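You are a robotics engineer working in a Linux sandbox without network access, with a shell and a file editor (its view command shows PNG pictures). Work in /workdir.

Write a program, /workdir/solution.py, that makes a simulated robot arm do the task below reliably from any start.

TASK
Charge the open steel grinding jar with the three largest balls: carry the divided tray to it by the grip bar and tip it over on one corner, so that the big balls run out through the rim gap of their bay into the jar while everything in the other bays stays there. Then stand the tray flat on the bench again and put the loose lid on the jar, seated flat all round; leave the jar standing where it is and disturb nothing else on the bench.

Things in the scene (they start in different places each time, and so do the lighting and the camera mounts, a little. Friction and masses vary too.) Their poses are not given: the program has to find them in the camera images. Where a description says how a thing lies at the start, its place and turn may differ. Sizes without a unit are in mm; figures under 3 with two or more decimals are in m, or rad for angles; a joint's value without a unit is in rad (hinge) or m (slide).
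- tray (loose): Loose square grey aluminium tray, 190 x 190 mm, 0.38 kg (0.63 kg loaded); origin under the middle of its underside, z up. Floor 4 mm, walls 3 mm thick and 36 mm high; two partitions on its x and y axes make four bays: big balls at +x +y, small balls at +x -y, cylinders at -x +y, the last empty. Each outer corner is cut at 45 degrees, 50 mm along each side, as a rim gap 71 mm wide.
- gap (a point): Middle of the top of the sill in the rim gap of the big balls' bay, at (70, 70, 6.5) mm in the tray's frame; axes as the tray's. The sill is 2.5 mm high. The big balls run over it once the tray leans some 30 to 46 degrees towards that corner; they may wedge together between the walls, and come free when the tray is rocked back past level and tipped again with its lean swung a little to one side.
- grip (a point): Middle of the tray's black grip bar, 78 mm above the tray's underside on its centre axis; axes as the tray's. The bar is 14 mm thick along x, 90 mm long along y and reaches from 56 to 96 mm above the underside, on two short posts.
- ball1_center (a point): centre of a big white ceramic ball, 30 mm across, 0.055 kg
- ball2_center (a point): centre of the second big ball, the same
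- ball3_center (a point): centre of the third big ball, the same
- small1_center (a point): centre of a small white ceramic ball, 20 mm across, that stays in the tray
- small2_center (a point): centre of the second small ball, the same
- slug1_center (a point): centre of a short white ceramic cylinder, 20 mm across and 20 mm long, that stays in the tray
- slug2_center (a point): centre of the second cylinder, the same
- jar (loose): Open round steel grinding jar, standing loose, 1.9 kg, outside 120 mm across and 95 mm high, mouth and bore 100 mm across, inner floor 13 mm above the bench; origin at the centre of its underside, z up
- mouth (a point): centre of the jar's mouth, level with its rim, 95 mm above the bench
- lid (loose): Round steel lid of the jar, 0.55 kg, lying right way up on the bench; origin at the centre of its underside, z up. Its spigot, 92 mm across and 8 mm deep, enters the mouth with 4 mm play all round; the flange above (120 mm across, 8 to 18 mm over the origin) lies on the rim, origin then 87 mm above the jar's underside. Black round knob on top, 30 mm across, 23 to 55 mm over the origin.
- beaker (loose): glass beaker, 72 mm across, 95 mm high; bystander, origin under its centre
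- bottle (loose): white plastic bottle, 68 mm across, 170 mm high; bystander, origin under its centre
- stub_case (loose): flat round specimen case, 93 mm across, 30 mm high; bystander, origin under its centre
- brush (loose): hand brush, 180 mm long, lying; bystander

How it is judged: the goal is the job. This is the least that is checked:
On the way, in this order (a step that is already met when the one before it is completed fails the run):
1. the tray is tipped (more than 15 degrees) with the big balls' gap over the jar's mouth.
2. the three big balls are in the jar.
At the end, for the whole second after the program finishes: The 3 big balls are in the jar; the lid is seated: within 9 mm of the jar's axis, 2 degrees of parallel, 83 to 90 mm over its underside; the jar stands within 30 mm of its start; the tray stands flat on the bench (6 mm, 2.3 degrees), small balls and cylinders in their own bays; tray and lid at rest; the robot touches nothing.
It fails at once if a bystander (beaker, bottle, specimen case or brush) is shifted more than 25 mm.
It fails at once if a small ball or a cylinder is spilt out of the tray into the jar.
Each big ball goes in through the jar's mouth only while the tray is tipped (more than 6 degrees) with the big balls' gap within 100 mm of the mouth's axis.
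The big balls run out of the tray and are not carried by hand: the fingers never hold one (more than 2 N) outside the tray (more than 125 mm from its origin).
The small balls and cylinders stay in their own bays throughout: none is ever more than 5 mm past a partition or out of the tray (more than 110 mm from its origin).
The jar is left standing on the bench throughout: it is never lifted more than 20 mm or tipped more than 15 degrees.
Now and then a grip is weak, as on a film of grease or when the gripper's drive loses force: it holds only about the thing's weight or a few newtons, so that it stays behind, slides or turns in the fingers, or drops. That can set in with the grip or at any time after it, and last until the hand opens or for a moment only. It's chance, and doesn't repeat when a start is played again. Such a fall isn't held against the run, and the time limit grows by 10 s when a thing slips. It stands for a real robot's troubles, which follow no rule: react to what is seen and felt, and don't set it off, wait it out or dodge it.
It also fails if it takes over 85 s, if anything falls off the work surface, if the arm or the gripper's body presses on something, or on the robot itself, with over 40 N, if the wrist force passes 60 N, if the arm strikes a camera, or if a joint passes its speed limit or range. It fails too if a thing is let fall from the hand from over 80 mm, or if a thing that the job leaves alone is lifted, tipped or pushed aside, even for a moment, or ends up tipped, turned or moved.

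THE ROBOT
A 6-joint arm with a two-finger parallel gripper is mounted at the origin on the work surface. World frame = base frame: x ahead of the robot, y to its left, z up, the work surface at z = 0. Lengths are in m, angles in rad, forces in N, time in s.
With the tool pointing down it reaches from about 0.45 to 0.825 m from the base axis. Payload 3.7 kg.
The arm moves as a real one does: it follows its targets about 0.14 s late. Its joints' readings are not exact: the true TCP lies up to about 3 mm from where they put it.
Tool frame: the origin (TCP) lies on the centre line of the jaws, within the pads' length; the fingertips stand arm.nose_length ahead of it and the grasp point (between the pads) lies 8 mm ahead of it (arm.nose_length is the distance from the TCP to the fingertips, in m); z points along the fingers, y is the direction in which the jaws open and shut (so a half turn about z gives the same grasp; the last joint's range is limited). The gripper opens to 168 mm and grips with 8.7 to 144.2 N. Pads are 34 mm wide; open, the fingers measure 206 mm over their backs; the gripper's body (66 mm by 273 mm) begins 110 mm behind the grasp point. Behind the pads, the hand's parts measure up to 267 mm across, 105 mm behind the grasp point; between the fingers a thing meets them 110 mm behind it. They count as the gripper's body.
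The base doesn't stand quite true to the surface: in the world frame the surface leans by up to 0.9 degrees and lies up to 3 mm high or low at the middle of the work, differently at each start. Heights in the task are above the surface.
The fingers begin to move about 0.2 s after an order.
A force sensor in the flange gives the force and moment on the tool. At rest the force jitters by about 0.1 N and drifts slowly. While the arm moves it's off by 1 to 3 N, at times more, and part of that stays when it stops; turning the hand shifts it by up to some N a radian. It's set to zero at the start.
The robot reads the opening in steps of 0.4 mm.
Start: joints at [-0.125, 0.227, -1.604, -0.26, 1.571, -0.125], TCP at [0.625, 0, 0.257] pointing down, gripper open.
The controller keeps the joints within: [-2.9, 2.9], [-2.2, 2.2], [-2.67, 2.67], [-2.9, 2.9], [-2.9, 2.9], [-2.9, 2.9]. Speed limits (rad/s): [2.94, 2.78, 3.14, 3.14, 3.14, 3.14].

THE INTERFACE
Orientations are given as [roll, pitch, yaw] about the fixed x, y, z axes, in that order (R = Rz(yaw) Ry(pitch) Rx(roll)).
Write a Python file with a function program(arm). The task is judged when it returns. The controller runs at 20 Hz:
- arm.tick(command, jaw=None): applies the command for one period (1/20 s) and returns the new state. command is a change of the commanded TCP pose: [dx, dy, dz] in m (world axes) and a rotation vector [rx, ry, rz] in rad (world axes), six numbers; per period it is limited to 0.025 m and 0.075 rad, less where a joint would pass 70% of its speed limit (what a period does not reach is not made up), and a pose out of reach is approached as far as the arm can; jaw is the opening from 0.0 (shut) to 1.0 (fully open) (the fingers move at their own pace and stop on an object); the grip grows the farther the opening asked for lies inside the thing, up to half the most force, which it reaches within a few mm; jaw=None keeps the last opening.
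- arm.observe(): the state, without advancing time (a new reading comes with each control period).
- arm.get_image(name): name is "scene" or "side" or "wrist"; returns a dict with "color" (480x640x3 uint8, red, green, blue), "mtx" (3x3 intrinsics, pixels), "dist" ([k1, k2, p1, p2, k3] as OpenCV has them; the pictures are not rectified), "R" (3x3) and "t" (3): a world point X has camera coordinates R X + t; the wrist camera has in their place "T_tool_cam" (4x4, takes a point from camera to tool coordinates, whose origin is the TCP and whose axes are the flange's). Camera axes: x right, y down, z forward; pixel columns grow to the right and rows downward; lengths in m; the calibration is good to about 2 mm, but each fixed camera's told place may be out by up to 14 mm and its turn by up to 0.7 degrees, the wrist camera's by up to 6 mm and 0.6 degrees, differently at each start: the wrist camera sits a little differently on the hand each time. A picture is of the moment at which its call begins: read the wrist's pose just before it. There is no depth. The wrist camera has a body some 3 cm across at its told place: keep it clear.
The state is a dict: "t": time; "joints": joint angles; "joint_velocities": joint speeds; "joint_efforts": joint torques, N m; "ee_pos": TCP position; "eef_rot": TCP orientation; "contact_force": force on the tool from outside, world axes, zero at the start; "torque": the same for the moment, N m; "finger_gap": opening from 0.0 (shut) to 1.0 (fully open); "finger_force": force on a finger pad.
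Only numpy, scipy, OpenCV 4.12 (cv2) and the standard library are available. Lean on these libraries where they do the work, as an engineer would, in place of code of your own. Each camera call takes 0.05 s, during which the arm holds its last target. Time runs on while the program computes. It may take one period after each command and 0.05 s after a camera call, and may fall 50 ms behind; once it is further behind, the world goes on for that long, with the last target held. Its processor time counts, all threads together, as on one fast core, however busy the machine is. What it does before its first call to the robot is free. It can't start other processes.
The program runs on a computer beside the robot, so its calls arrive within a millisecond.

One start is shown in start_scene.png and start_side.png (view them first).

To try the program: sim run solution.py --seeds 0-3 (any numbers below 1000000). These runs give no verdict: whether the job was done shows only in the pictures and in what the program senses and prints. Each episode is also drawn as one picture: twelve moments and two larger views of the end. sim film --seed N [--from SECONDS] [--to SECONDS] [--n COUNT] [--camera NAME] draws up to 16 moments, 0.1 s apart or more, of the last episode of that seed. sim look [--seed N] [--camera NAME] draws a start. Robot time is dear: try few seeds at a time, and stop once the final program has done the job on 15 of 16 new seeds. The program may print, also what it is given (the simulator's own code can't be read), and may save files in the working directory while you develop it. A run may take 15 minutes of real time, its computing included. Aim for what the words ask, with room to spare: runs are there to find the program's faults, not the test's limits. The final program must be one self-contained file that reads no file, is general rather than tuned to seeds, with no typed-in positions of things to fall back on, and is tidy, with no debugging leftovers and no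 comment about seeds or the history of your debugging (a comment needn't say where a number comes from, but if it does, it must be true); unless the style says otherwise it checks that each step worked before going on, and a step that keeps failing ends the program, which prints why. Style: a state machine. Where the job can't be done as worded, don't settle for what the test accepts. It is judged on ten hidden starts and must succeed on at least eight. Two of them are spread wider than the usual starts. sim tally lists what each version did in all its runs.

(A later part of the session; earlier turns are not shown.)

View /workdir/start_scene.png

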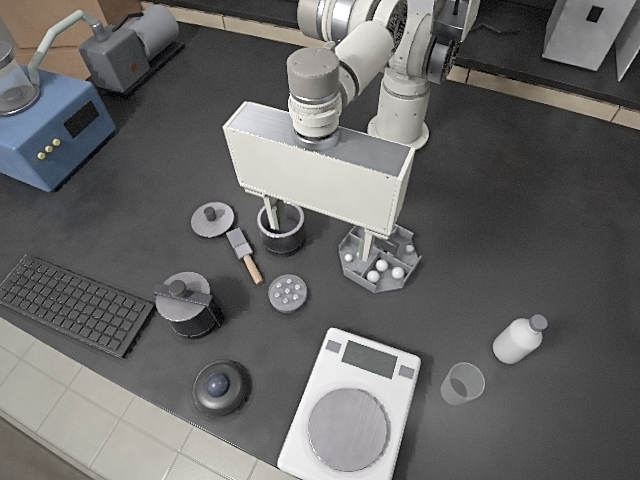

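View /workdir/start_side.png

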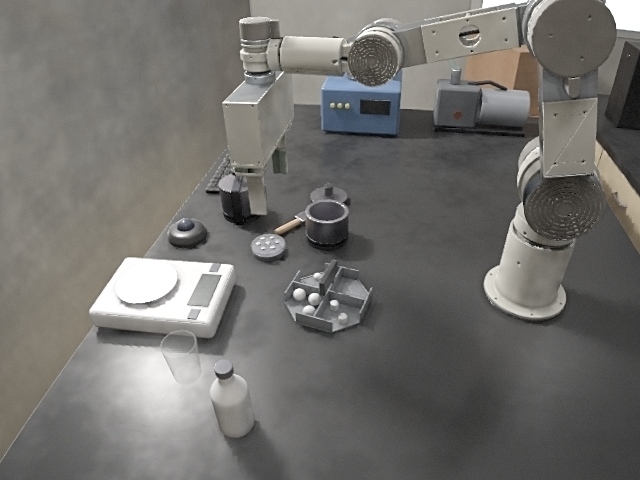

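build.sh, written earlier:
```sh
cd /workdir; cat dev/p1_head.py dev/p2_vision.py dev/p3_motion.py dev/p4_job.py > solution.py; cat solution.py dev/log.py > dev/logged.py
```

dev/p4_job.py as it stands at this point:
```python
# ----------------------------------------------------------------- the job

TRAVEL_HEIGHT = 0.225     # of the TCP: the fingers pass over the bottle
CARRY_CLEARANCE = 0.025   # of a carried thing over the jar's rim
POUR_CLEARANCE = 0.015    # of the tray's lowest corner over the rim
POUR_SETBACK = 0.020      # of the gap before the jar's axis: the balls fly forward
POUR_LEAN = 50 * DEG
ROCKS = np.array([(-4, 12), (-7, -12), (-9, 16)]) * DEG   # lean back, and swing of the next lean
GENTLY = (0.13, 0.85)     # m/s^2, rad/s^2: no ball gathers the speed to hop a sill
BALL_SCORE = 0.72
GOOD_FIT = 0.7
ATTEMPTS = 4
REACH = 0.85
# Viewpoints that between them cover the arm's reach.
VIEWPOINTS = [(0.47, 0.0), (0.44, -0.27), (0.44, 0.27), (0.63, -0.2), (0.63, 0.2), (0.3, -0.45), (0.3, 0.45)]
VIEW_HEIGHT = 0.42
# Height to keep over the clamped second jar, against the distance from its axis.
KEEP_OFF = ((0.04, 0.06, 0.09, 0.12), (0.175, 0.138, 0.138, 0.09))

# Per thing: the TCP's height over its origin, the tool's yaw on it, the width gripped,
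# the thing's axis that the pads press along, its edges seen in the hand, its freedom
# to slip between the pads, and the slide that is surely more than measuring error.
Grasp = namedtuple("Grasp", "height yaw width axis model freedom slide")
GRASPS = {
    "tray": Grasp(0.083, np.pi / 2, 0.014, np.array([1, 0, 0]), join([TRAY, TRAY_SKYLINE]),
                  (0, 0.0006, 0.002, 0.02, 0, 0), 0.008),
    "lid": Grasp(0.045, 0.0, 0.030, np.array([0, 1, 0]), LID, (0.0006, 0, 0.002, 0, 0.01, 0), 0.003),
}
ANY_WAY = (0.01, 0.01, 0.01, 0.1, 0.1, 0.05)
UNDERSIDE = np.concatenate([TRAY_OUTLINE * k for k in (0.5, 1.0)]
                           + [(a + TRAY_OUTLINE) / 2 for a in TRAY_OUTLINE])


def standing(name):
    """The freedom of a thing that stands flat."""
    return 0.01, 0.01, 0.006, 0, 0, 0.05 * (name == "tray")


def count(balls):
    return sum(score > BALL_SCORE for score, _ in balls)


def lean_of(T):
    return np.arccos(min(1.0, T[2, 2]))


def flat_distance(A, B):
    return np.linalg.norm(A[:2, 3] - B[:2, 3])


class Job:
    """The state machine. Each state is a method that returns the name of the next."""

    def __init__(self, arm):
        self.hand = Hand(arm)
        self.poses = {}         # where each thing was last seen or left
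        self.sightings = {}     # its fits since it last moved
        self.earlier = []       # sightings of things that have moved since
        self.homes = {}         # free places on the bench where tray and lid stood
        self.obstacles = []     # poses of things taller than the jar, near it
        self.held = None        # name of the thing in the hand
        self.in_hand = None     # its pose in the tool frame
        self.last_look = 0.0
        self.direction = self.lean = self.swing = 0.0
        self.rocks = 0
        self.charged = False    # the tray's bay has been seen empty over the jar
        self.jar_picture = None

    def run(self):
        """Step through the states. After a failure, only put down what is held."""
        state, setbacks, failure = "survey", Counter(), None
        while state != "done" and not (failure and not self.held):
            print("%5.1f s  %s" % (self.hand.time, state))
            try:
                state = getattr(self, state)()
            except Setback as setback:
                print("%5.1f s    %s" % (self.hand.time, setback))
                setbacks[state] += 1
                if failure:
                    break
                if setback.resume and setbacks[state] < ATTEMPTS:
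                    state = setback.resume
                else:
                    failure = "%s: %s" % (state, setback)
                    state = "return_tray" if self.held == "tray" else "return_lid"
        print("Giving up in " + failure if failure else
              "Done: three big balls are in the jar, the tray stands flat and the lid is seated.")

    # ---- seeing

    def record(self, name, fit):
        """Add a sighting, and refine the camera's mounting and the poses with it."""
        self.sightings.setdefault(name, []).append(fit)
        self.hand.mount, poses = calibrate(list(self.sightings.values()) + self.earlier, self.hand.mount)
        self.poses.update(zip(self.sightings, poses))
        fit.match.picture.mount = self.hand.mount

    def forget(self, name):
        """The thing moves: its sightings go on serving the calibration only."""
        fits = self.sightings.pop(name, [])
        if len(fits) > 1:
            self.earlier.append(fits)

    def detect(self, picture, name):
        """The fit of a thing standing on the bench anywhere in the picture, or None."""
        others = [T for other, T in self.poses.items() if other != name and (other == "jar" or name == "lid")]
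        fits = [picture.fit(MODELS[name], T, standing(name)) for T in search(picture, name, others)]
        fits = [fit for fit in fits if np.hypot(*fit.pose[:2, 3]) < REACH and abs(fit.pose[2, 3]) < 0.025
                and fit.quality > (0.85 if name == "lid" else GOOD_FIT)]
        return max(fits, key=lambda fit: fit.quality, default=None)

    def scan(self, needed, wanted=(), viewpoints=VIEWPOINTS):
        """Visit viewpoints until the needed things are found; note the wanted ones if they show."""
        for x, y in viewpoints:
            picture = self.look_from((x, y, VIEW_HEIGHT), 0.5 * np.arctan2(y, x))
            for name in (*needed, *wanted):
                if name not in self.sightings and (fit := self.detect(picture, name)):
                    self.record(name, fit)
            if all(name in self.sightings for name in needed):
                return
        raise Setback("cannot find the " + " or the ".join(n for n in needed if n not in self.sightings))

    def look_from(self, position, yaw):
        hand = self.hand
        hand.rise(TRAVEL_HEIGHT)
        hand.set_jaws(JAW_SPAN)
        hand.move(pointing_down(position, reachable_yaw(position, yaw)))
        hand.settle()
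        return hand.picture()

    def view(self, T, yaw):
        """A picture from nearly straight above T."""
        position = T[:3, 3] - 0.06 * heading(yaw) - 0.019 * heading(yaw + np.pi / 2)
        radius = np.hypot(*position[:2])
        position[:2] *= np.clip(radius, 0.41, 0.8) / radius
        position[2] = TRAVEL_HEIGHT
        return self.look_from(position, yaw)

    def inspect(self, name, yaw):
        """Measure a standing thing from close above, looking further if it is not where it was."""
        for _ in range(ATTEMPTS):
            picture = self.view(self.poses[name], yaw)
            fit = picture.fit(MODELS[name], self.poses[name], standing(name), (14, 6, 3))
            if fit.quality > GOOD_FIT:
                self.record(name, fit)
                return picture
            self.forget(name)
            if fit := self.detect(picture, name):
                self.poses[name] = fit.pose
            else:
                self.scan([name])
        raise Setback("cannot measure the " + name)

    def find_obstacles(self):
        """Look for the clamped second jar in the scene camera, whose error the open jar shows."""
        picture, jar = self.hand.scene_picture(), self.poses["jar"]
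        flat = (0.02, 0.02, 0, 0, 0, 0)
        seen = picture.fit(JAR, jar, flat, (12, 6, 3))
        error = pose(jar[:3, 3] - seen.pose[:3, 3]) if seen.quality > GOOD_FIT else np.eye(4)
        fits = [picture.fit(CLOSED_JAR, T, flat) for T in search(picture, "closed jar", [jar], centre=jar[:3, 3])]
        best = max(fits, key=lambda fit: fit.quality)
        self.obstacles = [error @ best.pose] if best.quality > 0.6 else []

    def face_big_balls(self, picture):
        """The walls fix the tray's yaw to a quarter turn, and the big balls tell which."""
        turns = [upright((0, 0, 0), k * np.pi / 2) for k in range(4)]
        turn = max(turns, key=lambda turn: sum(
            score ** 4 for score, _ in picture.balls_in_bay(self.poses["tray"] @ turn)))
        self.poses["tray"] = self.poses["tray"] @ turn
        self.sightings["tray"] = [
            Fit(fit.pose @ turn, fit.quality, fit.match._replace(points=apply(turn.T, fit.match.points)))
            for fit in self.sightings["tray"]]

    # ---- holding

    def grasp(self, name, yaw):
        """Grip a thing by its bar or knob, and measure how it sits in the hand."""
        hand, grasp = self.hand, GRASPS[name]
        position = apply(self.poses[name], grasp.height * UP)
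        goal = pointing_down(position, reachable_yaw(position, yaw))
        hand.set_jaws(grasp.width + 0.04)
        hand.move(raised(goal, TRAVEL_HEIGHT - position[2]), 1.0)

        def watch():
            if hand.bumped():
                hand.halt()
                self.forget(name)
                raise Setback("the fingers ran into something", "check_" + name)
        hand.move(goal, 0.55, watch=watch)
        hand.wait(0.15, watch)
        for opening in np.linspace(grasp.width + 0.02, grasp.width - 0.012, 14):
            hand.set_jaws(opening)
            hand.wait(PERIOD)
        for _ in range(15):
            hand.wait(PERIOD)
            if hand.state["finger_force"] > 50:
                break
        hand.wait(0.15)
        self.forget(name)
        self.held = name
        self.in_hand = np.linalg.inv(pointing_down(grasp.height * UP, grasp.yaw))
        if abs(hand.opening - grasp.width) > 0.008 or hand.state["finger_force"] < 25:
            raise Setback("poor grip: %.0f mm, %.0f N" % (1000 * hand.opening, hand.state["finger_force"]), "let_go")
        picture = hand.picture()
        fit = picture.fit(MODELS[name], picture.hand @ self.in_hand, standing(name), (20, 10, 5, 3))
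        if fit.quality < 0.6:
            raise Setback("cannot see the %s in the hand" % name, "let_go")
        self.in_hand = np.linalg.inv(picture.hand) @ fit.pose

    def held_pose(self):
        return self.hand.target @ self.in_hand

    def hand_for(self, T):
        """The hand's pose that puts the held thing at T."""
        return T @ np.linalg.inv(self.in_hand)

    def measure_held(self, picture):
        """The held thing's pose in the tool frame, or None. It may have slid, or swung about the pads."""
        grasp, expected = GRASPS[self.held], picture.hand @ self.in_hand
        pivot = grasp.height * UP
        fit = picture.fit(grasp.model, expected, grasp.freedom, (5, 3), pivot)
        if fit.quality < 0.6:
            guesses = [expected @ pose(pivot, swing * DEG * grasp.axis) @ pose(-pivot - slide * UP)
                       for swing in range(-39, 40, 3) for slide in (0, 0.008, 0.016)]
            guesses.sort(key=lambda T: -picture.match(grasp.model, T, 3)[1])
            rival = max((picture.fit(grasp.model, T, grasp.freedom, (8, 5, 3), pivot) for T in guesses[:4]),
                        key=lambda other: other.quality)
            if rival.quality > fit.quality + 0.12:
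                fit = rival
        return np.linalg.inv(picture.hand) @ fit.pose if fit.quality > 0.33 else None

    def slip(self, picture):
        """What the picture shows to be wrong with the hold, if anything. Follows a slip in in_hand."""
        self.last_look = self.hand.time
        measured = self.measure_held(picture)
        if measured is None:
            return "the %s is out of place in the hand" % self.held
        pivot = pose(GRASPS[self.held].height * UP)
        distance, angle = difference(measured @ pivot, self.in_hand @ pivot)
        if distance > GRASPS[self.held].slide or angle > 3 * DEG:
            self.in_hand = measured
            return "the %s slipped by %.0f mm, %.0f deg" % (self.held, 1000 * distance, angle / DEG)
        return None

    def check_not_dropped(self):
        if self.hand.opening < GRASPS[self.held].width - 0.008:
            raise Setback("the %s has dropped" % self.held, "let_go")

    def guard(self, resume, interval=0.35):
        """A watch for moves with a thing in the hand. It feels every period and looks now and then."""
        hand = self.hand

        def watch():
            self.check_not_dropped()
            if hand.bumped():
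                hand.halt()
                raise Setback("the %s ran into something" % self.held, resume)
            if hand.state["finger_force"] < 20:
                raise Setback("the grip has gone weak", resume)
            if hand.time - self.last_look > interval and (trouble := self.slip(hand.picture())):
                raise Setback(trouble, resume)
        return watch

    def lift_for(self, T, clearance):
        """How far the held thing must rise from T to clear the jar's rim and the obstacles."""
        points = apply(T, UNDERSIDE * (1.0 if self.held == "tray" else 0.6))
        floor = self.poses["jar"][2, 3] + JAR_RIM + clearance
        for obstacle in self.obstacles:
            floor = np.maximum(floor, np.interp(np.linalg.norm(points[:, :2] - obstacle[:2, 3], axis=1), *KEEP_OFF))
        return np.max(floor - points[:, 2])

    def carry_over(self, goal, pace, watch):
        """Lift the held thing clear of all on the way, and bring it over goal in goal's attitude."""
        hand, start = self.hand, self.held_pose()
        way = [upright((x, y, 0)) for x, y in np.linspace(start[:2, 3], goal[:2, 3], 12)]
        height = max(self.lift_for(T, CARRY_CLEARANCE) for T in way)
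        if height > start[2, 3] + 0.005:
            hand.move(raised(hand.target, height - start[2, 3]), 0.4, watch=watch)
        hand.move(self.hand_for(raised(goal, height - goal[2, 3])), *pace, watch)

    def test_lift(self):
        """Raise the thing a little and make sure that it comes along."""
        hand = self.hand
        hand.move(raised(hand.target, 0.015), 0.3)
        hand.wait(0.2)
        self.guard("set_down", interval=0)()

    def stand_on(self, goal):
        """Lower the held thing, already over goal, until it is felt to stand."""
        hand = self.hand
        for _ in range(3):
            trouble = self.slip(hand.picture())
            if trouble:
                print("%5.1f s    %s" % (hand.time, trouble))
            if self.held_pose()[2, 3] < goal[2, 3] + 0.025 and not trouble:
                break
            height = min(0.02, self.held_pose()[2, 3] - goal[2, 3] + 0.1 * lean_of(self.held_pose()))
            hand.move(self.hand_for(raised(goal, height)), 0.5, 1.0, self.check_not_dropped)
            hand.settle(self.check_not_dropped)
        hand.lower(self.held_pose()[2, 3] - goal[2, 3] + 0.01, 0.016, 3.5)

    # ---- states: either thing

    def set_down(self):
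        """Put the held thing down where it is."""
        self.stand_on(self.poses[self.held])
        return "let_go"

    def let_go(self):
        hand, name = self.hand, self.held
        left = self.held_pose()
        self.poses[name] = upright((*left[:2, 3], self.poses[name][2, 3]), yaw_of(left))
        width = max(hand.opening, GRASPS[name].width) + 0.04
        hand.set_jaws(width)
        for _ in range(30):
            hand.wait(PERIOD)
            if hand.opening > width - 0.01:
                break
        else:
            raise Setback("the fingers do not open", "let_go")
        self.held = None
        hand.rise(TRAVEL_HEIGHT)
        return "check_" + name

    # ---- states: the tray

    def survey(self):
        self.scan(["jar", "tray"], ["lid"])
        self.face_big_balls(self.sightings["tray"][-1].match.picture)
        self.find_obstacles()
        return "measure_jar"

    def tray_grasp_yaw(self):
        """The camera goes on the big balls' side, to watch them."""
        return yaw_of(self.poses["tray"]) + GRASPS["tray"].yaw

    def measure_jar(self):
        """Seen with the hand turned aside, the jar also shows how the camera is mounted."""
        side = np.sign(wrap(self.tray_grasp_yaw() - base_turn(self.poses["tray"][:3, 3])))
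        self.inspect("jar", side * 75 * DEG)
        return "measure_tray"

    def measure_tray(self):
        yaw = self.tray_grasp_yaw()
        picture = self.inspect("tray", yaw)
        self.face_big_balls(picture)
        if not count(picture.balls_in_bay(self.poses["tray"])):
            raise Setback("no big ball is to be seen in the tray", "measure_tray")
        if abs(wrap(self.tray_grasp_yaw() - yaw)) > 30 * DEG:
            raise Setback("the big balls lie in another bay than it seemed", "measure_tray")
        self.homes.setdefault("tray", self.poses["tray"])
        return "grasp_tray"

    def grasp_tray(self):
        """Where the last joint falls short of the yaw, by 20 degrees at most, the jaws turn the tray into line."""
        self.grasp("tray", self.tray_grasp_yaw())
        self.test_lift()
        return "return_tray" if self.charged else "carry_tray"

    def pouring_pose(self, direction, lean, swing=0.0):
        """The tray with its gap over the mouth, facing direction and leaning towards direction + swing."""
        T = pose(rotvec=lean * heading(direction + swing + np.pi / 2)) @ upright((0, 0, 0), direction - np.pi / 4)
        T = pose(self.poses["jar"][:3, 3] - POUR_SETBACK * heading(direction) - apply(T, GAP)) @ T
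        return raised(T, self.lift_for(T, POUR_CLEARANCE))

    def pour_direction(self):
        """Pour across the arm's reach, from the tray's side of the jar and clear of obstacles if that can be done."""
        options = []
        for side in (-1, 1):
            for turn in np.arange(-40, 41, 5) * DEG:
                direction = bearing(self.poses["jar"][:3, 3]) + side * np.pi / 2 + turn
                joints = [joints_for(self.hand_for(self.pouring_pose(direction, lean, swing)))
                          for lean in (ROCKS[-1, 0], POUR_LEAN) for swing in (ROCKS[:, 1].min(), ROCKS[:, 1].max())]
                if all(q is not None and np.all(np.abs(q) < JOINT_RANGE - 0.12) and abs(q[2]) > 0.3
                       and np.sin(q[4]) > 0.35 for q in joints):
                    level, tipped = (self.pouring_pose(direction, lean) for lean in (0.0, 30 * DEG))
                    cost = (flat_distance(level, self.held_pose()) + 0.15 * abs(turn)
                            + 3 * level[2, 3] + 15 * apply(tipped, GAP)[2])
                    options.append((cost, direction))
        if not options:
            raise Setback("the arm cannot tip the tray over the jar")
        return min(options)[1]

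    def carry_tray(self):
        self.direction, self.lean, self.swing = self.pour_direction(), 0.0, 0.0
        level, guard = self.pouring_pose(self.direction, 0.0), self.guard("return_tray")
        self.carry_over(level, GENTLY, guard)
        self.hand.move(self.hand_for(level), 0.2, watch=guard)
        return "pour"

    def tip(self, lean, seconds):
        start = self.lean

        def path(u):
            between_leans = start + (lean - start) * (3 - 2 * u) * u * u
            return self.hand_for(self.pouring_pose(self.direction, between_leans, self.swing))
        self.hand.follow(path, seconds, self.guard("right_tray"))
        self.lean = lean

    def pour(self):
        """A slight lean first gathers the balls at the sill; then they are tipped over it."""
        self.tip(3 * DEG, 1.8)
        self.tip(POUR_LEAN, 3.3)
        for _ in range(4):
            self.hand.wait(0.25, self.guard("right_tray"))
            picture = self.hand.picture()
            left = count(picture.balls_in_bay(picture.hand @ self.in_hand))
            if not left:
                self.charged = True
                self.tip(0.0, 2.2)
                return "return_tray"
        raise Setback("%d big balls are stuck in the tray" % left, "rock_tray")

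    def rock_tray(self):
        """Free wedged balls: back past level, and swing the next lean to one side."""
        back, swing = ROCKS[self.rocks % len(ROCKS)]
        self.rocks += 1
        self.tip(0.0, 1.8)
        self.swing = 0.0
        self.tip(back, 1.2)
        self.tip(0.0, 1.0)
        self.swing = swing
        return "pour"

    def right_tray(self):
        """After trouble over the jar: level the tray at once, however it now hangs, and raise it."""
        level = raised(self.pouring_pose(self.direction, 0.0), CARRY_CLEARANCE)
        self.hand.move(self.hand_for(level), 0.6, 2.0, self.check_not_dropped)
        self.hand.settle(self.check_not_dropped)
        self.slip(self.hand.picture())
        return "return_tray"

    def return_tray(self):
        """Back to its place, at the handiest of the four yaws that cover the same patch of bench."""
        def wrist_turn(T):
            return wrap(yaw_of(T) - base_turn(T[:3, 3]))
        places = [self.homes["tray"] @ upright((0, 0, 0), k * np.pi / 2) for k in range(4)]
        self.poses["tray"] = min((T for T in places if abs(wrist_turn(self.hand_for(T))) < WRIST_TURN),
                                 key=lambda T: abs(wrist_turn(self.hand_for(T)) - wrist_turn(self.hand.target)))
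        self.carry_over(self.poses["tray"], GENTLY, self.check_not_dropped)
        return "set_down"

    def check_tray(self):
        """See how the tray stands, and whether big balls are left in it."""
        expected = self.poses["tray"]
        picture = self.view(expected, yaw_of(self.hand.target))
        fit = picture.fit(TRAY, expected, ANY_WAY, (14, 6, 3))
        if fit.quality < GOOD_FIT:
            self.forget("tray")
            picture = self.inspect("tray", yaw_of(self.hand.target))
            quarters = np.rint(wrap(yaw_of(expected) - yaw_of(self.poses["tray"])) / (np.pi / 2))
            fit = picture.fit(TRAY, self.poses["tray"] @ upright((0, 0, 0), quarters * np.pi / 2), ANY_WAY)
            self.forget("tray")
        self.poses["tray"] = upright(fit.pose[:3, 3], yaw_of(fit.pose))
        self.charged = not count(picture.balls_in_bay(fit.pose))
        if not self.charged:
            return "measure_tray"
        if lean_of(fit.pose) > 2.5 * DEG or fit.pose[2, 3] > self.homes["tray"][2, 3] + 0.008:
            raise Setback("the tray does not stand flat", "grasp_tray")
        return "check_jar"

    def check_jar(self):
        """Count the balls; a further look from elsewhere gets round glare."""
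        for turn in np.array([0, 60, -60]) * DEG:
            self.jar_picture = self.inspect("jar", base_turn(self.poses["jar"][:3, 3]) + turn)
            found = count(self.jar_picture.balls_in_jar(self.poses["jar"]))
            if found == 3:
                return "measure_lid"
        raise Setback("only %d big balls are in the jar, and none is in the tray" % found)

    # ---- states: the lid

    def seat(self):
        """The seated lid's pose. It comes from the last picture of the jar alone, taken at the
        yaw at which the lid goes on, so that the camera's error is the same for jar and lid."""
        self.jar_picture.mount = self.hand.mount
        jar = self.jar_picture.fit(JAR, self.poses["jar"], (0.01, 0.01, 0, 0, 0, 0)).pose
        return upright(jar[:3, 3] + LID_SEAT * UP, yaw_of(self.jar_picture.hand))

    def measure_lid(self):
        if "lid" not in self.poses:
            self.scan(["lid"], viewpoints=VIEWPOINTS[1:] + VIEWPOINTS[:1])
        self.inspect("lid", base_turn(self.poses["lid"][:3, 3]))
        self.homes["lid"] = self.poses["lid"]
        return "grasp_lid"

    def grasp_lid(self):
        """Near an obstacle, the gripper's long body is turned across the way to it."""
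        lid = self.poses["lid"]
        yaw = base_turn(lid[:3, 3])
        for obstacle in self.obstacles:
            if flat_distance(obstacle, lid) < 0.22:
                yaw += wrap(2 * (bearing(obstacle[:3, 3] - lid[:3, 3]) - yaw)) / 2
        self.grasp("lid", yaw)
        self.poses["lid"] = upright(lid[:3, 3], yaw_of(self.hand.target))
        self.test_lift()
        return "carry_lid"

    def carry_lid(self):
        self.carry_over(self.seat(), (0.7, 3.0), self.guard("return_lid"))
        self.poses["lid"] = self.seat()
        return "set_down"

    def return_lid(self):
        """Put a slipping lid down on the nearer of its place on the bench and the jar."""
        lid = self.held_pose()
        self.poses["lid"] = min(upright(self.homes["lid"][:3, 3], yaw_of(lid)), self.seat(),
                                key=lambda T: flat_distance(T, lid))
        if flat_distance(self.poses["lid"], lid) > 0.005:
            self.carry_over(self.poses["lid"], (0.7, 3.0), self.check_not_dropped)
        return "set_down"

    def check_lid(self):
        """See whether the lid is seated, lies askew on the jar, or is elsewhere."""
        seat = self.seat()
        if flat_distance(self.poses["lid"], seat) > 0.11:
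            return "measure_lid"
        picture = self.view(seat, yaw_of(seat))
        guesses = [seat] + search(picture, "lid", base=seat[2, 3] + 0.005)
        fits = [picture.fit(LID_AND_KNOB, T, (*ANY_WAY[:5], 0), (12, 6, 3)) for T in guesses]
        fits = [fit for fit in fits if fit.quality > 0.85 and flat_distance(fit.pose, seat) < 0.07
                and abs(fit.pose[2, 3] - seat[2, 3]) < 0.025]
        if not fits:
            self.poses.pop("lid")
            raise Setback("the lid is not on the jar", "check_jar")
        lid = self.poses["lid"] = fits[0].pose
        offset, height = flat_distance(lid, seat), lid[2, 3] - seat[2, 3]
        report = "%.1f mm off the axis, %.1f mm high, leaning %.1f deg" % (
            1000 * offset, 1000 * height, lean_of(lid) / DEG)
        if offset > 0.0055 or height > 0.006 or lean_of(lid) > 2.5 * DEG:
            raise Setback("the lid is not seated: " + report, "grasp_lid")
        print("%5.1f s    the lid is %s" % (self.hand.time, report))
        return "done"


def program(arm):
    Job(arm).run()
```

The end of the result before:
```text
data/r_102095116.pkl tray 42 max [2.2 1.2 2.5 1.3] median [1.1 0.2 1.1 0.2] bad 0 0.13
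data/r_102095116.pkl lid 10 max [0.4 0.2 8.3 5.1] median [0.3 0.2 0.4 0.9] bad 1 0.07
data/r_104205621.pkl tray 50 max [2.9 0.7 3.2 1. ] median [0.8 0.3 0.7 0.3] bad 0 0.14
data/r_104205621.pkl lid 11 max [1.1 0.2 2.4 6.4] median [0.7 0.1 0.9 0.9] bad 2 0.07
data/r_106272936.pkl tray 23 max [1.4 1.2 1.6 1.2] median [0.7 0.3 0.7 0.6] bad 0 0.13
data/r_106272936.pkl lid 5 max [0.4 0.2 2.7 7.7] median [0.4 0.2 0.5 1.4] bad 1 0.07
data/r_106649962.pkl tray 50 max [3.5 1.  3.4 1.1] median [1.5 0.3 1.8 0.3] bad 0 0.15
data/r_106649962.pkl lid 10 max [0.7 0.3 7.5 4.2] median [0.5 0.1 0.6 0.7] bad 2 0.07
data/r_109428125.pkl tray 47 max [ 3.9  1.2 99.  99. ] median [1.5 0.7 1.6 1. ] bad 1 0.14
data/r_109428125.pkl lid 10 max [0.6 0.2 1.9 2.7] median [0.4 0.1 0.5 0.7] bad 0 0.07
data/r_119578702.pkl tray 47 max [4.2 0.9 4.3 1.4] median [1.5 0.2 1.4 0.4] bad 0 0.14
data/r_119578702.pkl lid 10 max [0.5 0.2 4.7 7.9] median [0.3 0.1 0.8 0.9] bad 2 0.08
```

```bash
cd /workdir; python3 - <<'E'
s=open('dev/p4_job.py').read()
s=s.replace('''its edges seen in the hand, its freedom
# to slip between the pads, and the slide that is surely more than measuring error.''','''its edges seen in the hand, the quality
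# that a right fit of them mostly has, its freedom to slip between the pads, and the
# slide that is surely more than measuring error.''').replace("model freedom slide","model quality freedom slide")
s=s.replace("join([TRAY, TRAY_SKYLINE]),\n","join([TRAY, TRAY_SKYLINE]), 0.6,\n").replace("LID, (0.0006","LID, 0.85, (0.0006").replace("        if fit.quality < 0.6:\n            guesses","        if fit.quality < grasp.quality:\n            guesses")
open('dev/p4_job.py','w').write(s)
E
sh dev/build.sh; rm data/r_*; cat > dev/brief.py <<'E'
import sys,re
o=''
for l in sys.stdin:
    l=l.rstrip()
    m=re.match(r'\s+([\d.]+) s  (\w+)$',l)
    if m: o+=' %s@%.0f'%(m[2],float(m[1])); continue
    if o: print('    ',o); o=''
    if 'printed' not in l: print(l.replace("(forces smoothed over 0.04 s; joint_speed as a share of its limit)",""))
E
sim run dev/logged.py --seeds 7-14 | python3 dev/brief.py
```

```text
seed 7: ran (47.86 s, 0.36 s of it while the program computed)
  peaks : {'wrist_N': 7.77, 'joint_speed': 0.39}
      survey@0 measure_jar@1 measure_tray@4 grasp_tray@5 carry_tray@9 pour@15 return_tray@23 set_down@27 let_go@30 check_tray@31 check_jar@32 measure_lid@34 grasp_lid@35 carry_lid@39 set_down@42 let_go@44 check_lid@46
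     46.4 s    the lid is 0.7 mm off the axis, 0.7 mm high, leaning 0.7 deg
    Done: three big balls are in the jar, the tray stands flat and the lid is seated.
    LOG data/r_109871347.pkl
seed 8: ran (48.43 s, 0.28 s of it while the program computed)
  peaks : {'wrist_N': 14.65, 'joint_speed': 0.61}
      survey@0 measure_jar@1 measure_tray@4 grasp_tray@5 carry_tray@9 pour@15 return_tray@24 set_down@27 let_go@30 check_tray@31 check_jar@32 measure_lid@34 grasp_lid@36 carry_lid@39 set_down@43 let_go@45 check_lid@46
     47.1 s    the lid is 0.5 mm off the axis, 0.1 mm high, leaning 0.8 deg
    Done: three big balls are in the jar, the tray stands flat and the lid is seated.
    LOG data/r_103549171.pkl
seed 9: ran (51.77 s, 1.32 s of it while the program computed)
  peaks : {'wrist_N': 13.33, 'joint_speed': 0.49}
      survey@0 measure_jar@1 measure_tray@4 grasp_tray@6 carry_tray@10 pour@16 return_tray@26 set_down@30 let_go@33 check_tray@34 check_jar@35 measure_lid@38 grasp_lid@39 carry_lid@43 set_down@46 let_go@48 check_lid@50
     50.3 s    the lid is 0.9 mm off the axis, -0.0 mm high, leaning 0.9 deg
    Done: three big balls are in the jar, the tray stands flat and the lid is seated.
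    LOG data/r_106160936.pkl
seed 10: ran (50.68 s, 0.78 s of it while the program computed)
  peaks : {'wrist_N': 9.32, 'joint_speed': 0.47}
      survey@0 measure_jar@1 measure_tray@4 grasp_tray@6 carry_tray@10 pour@16 return_tray@25 set_down@29 let_go@32 check_tray@33 check_jar@34 measure_lid@36 grasp_lid@38 carry_lid@42 set_down@45 let_go@47 check_lid@48
     49.3 s    the lid is 0.4 mm off the axis, 0.2 mm high, leaning 1.1 deg
    Done: three big balls are in the jar, the tray stands flat and the lid is seated.
    LOG data/r_112703706.pkl
seed 11: ran (50.19 s, 0.84 s of it while the program computed)
  peaks : {'wrist_N': 9.41, 'joint_speed': 0.51}
      survey@0 measure_jar@1 measure_tray@4 grasp_tray@6 carry_tray@9 pour@17 return_tray@26 set_down@29 let_go@32 check_tray@33 check_jar@34 measure_lid@35 grasp_lid@37 carry_lid@41 set_down@45 let_go@47 check_lid@48
     48.8 s    the lid is 1.2 mm off the axis, 0.4 mm high, leaning 0.5 deg
    Done: three big balls are in the jar, the tray stands flat and the lid is seated.
    LOG data/r_101051704.pkl
seed 12: ran (48.05 s, 0.3 s of it while the program computed)
  peaks : {'wrist_N': 8.01, 'joint_speed': 0.57}
      survey@0 measure_jar@1 measure_tray@4 grasp_tray@5 carry_tray@9 pour@15 return_tray@24 set_down@27 let_go@30 check_tray@31 check_jar@32 measure_lid@34 grasp_lid@35 carry_lid@39 set_down@43 let_go@45 check_lid@46
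     46.7 s    the lid is 0.9 mm off the axis, 1.3 mm high, leaning 0.6 deg
    Done: three big balls are in the jar, the tray stands flat and the lid is seated.
    LOG data/r_114991442.pkl
seed 13: ran (49.08 s, 0.48 s of it while the program computed)
  peaks : {'wrist_N': 12.12, 'joint_speed': 0.39}
      survey@0 measure_jar@1 measure_tray@4 grasp_tray@6 carry_tray@10 pour@16 return_tray@25 set_down@28 let_go@31 check_tray@32 check_jar@33 measure_lid@35 grasp_lid@36 carry_lid@40 set_down@44 let_go@46 check_lid@47
     47.7 s    the lid is 0.5 mm off the axis, -0.2 mm high, leaning 0.7 deg
    Done: three big balls are in the jar, the tray stands flat and the lid is seated.
    LOG data/r_116258526.pkl
seed 14: ran (50.92 s, 0.37 s of it while the program computed)
  peaks : {'wrist_N': 14.66, 'joint_speed': 0.59}
      survey@0 measure_jar@1 measure_tray@4 grasp_tray@6 carry_tray@10 pour@17 return_tray@26 set_down@30 let_go@33 check_tray@34 check_jar@35 measure_lid@37 grasp_lid@38 carry_lid@42 set_down@46 let_go@48 check_lid@49
     49.5 s    the lid is 1.3 mm off the axis, 0.6 mm high, leaning 0.3 deg
    Done: three big balls are in the jar, the tray stands flat and the lid is seated.
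    LOG data/r_116600208.pkl
seed 7 drawn, picture: /workdir/pics/film_34_7.png
seed 8 drawn, picture: /workdir/pics/film_34_8.png
seed 9 drawn, picture: /workdir/pics/film_34_9.png
seed 10 drawn, picture: /workdir/pics/film_34_10.png
seed 11 drawn, picture: /workdir/pics/film_34_11.png
seed 12 drawn, picture: /workdir/pics/film_34_12.png
seed 13 drawn, picture: /workdir/pics/film_34_13.png
seed 14 drawn, picture: /workdir/pics/film_34_14.png
8 run
```

```bash
cd /workdir; cat > dev/ends.py <<'E'
import sys,cv2,numpy as np
r=[]
for f in sys.argv[1:]:
    im=cv2.imread(f); a=cv2.resize(im[0:225,0:300][60:200,50:290],(320,187));b=cv2.resize(im[450:675,900:1200][60:200,50:290],(320,187))
    r.append(np.hstack([np.vstack([a,b]),im[690+50:690+424,620:1080]]))
r+=[r[0]*0]*(-len(r)%2)
cv2.imwrite('m1.png',np.vstack([np.hstack(r[i:i+2]) for i in range(0,len(r),2)]))
E
python3 dev/ends.py pics/film_34_{7,8,9,10,11,12,13,14}.png
cat > dev/stages.py <<'E'
import sys
exec(open('solution.py').read())
import pickle
np.set_printoptions(precision=2,suppress=True,linewidth=200)
def hand(s): return pose(s['ee_pos'],Rotation.from_euler('xyz',s['eef_rot']).as_rotvec())
rows=[]
for f in sys.argv[1:]:
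    log,ims=pickle.load(open(f,'rb'));ims=[x for x in ims if 'T_tool_cam' in x[1]]
    for x in ims: x[1]['color']=np.dstack([x[1]['color']]*3)
    P=lambda x:(lambda p:(p.mask_gripper(x[0]['finger_gap']*.168),p)[1])(Picture(x[1],x[1]['T_tool_cam'],hand(x[0]),x[2]))
    it=[i for i,x in enumerate(ims) if x[3]=='tray'];k=it[-1]
    tilt=[np.arccos(-hand(ims[i][0])[2,2])/DEG for i in it]
    sc=[[b[0] for b in P(ims[i]).balls_in_bay(hand(ims[i][0])@ims[i][4])] for i in it]
    gone=next(n for n,s in enumerate(sc) if s[0]<.72)
    pj=P(ims[k+2]);J=pj.fit(JAR,ims[k+2][5]['jar'],standing('jar')).pose
    print(f,'gone at %.0f'%tilt[gone],'full min %.2f'%min(s[0] for s in sc[:gone]),'empty max %.2f'%max(s[0] for s in sc[gone:]),'jar',np.array([b[0] for b in pj.balls_in_jar(J)]),'jar moved',(J[:3,3]-ims[it[1]][5]['jar'][:3,3])*1e3,'q6 %.2f'%ims[it[0]][0]['joints'][5],'mount',ims[-1][2][:3]*1e3,ims[-1][2][3:]/DEG)
    rows.append(np.hstack([cv2.resize(ims[i][1]['color'][:340,130:640],None,fx=.6,fy=.6,interpolation=cv2.INTER_AREA) for i in (it[0],it[gone-1],it[gone],k+1,k+2,len(ims)-1)]))
cv2.imwrite('m0.png',np.vstack(rows))
E
python3 dev/stages.py $(ls -tr data/r_*)
```

View /workdir/m0.png

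View /workdir/m1.png

```text
data/r_109871347.pkl gone at 49 full min 0.90 empty max 0.78 jar [1.   0.91 0.89] jar moved [ 0.39  0.85 -0.83] q6 0.81 mount [4.2  0.47 0.38] [ 0.41 -0.28  0.54]
data/r_112703706.pkl gone at 38 full min 0.94 empty max 0.64 jar [1. 1. 1.] jar moved [-0.34  0.72 -1.25] q6 2.26 mount [ 5.29 -2.14 -1.59] [0.18 0.11 0.51]
data/r_103549171.pkl gone at 47 full min 0.86 empty max 0.72 jar [1.   1.   0.98] jar moved [0.87 1.28 0.03] q6 -0.29 mount [3.96 0.17 0.59] [ 0.31 -0.3   0.  ]
data/r_106160936.pkl gone at 36 full min 0.96 empty max 0.58 jar [1.   1.   0.96] jar moved [-0.27  0.27 -0.74] q6 1.49 mount [-0.2   0.54  0.9 ] [-0.09 -0.24  0.37]
data/r_114991442.pkl gone at 36 full min 0.95 empty max 0.53 jar [1. 1. 1.] jar moved [ 1.64 -0.35 -1.11] q6 -0.42 mount [1.9  2.61 2.82] [0.28 0.09 0.14]
data/r_116258526.pkl gone at 43 full min 0.85 empty max 0.68 jar [1.   1.   0.98] jar moved [-0.41  0.49 -0.14] q6 0.19 mount [-1.06  0.38  1.38] [-0.03 -0.34  0.18]
data/r_101051704.pkl gone at 43 full min 0.83 empty max 0.68 jar [1. 1. 1.] jar moved [ 0.36  0.67 -1.23] q6 -2.30 mount [ 0.75 -1.72 -3.56] [ 0.39 -0.52  0.09]
data/r_116600208.pkl gone at 48 full min 0.92 empty max 0.59 jar [1. 1. 1.] jar moved [-1.24 -0.28 -1.07] q6 -1.79 mount [ 0.49 -1.4  -0.35] [0.1  0.04 0.35]
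```

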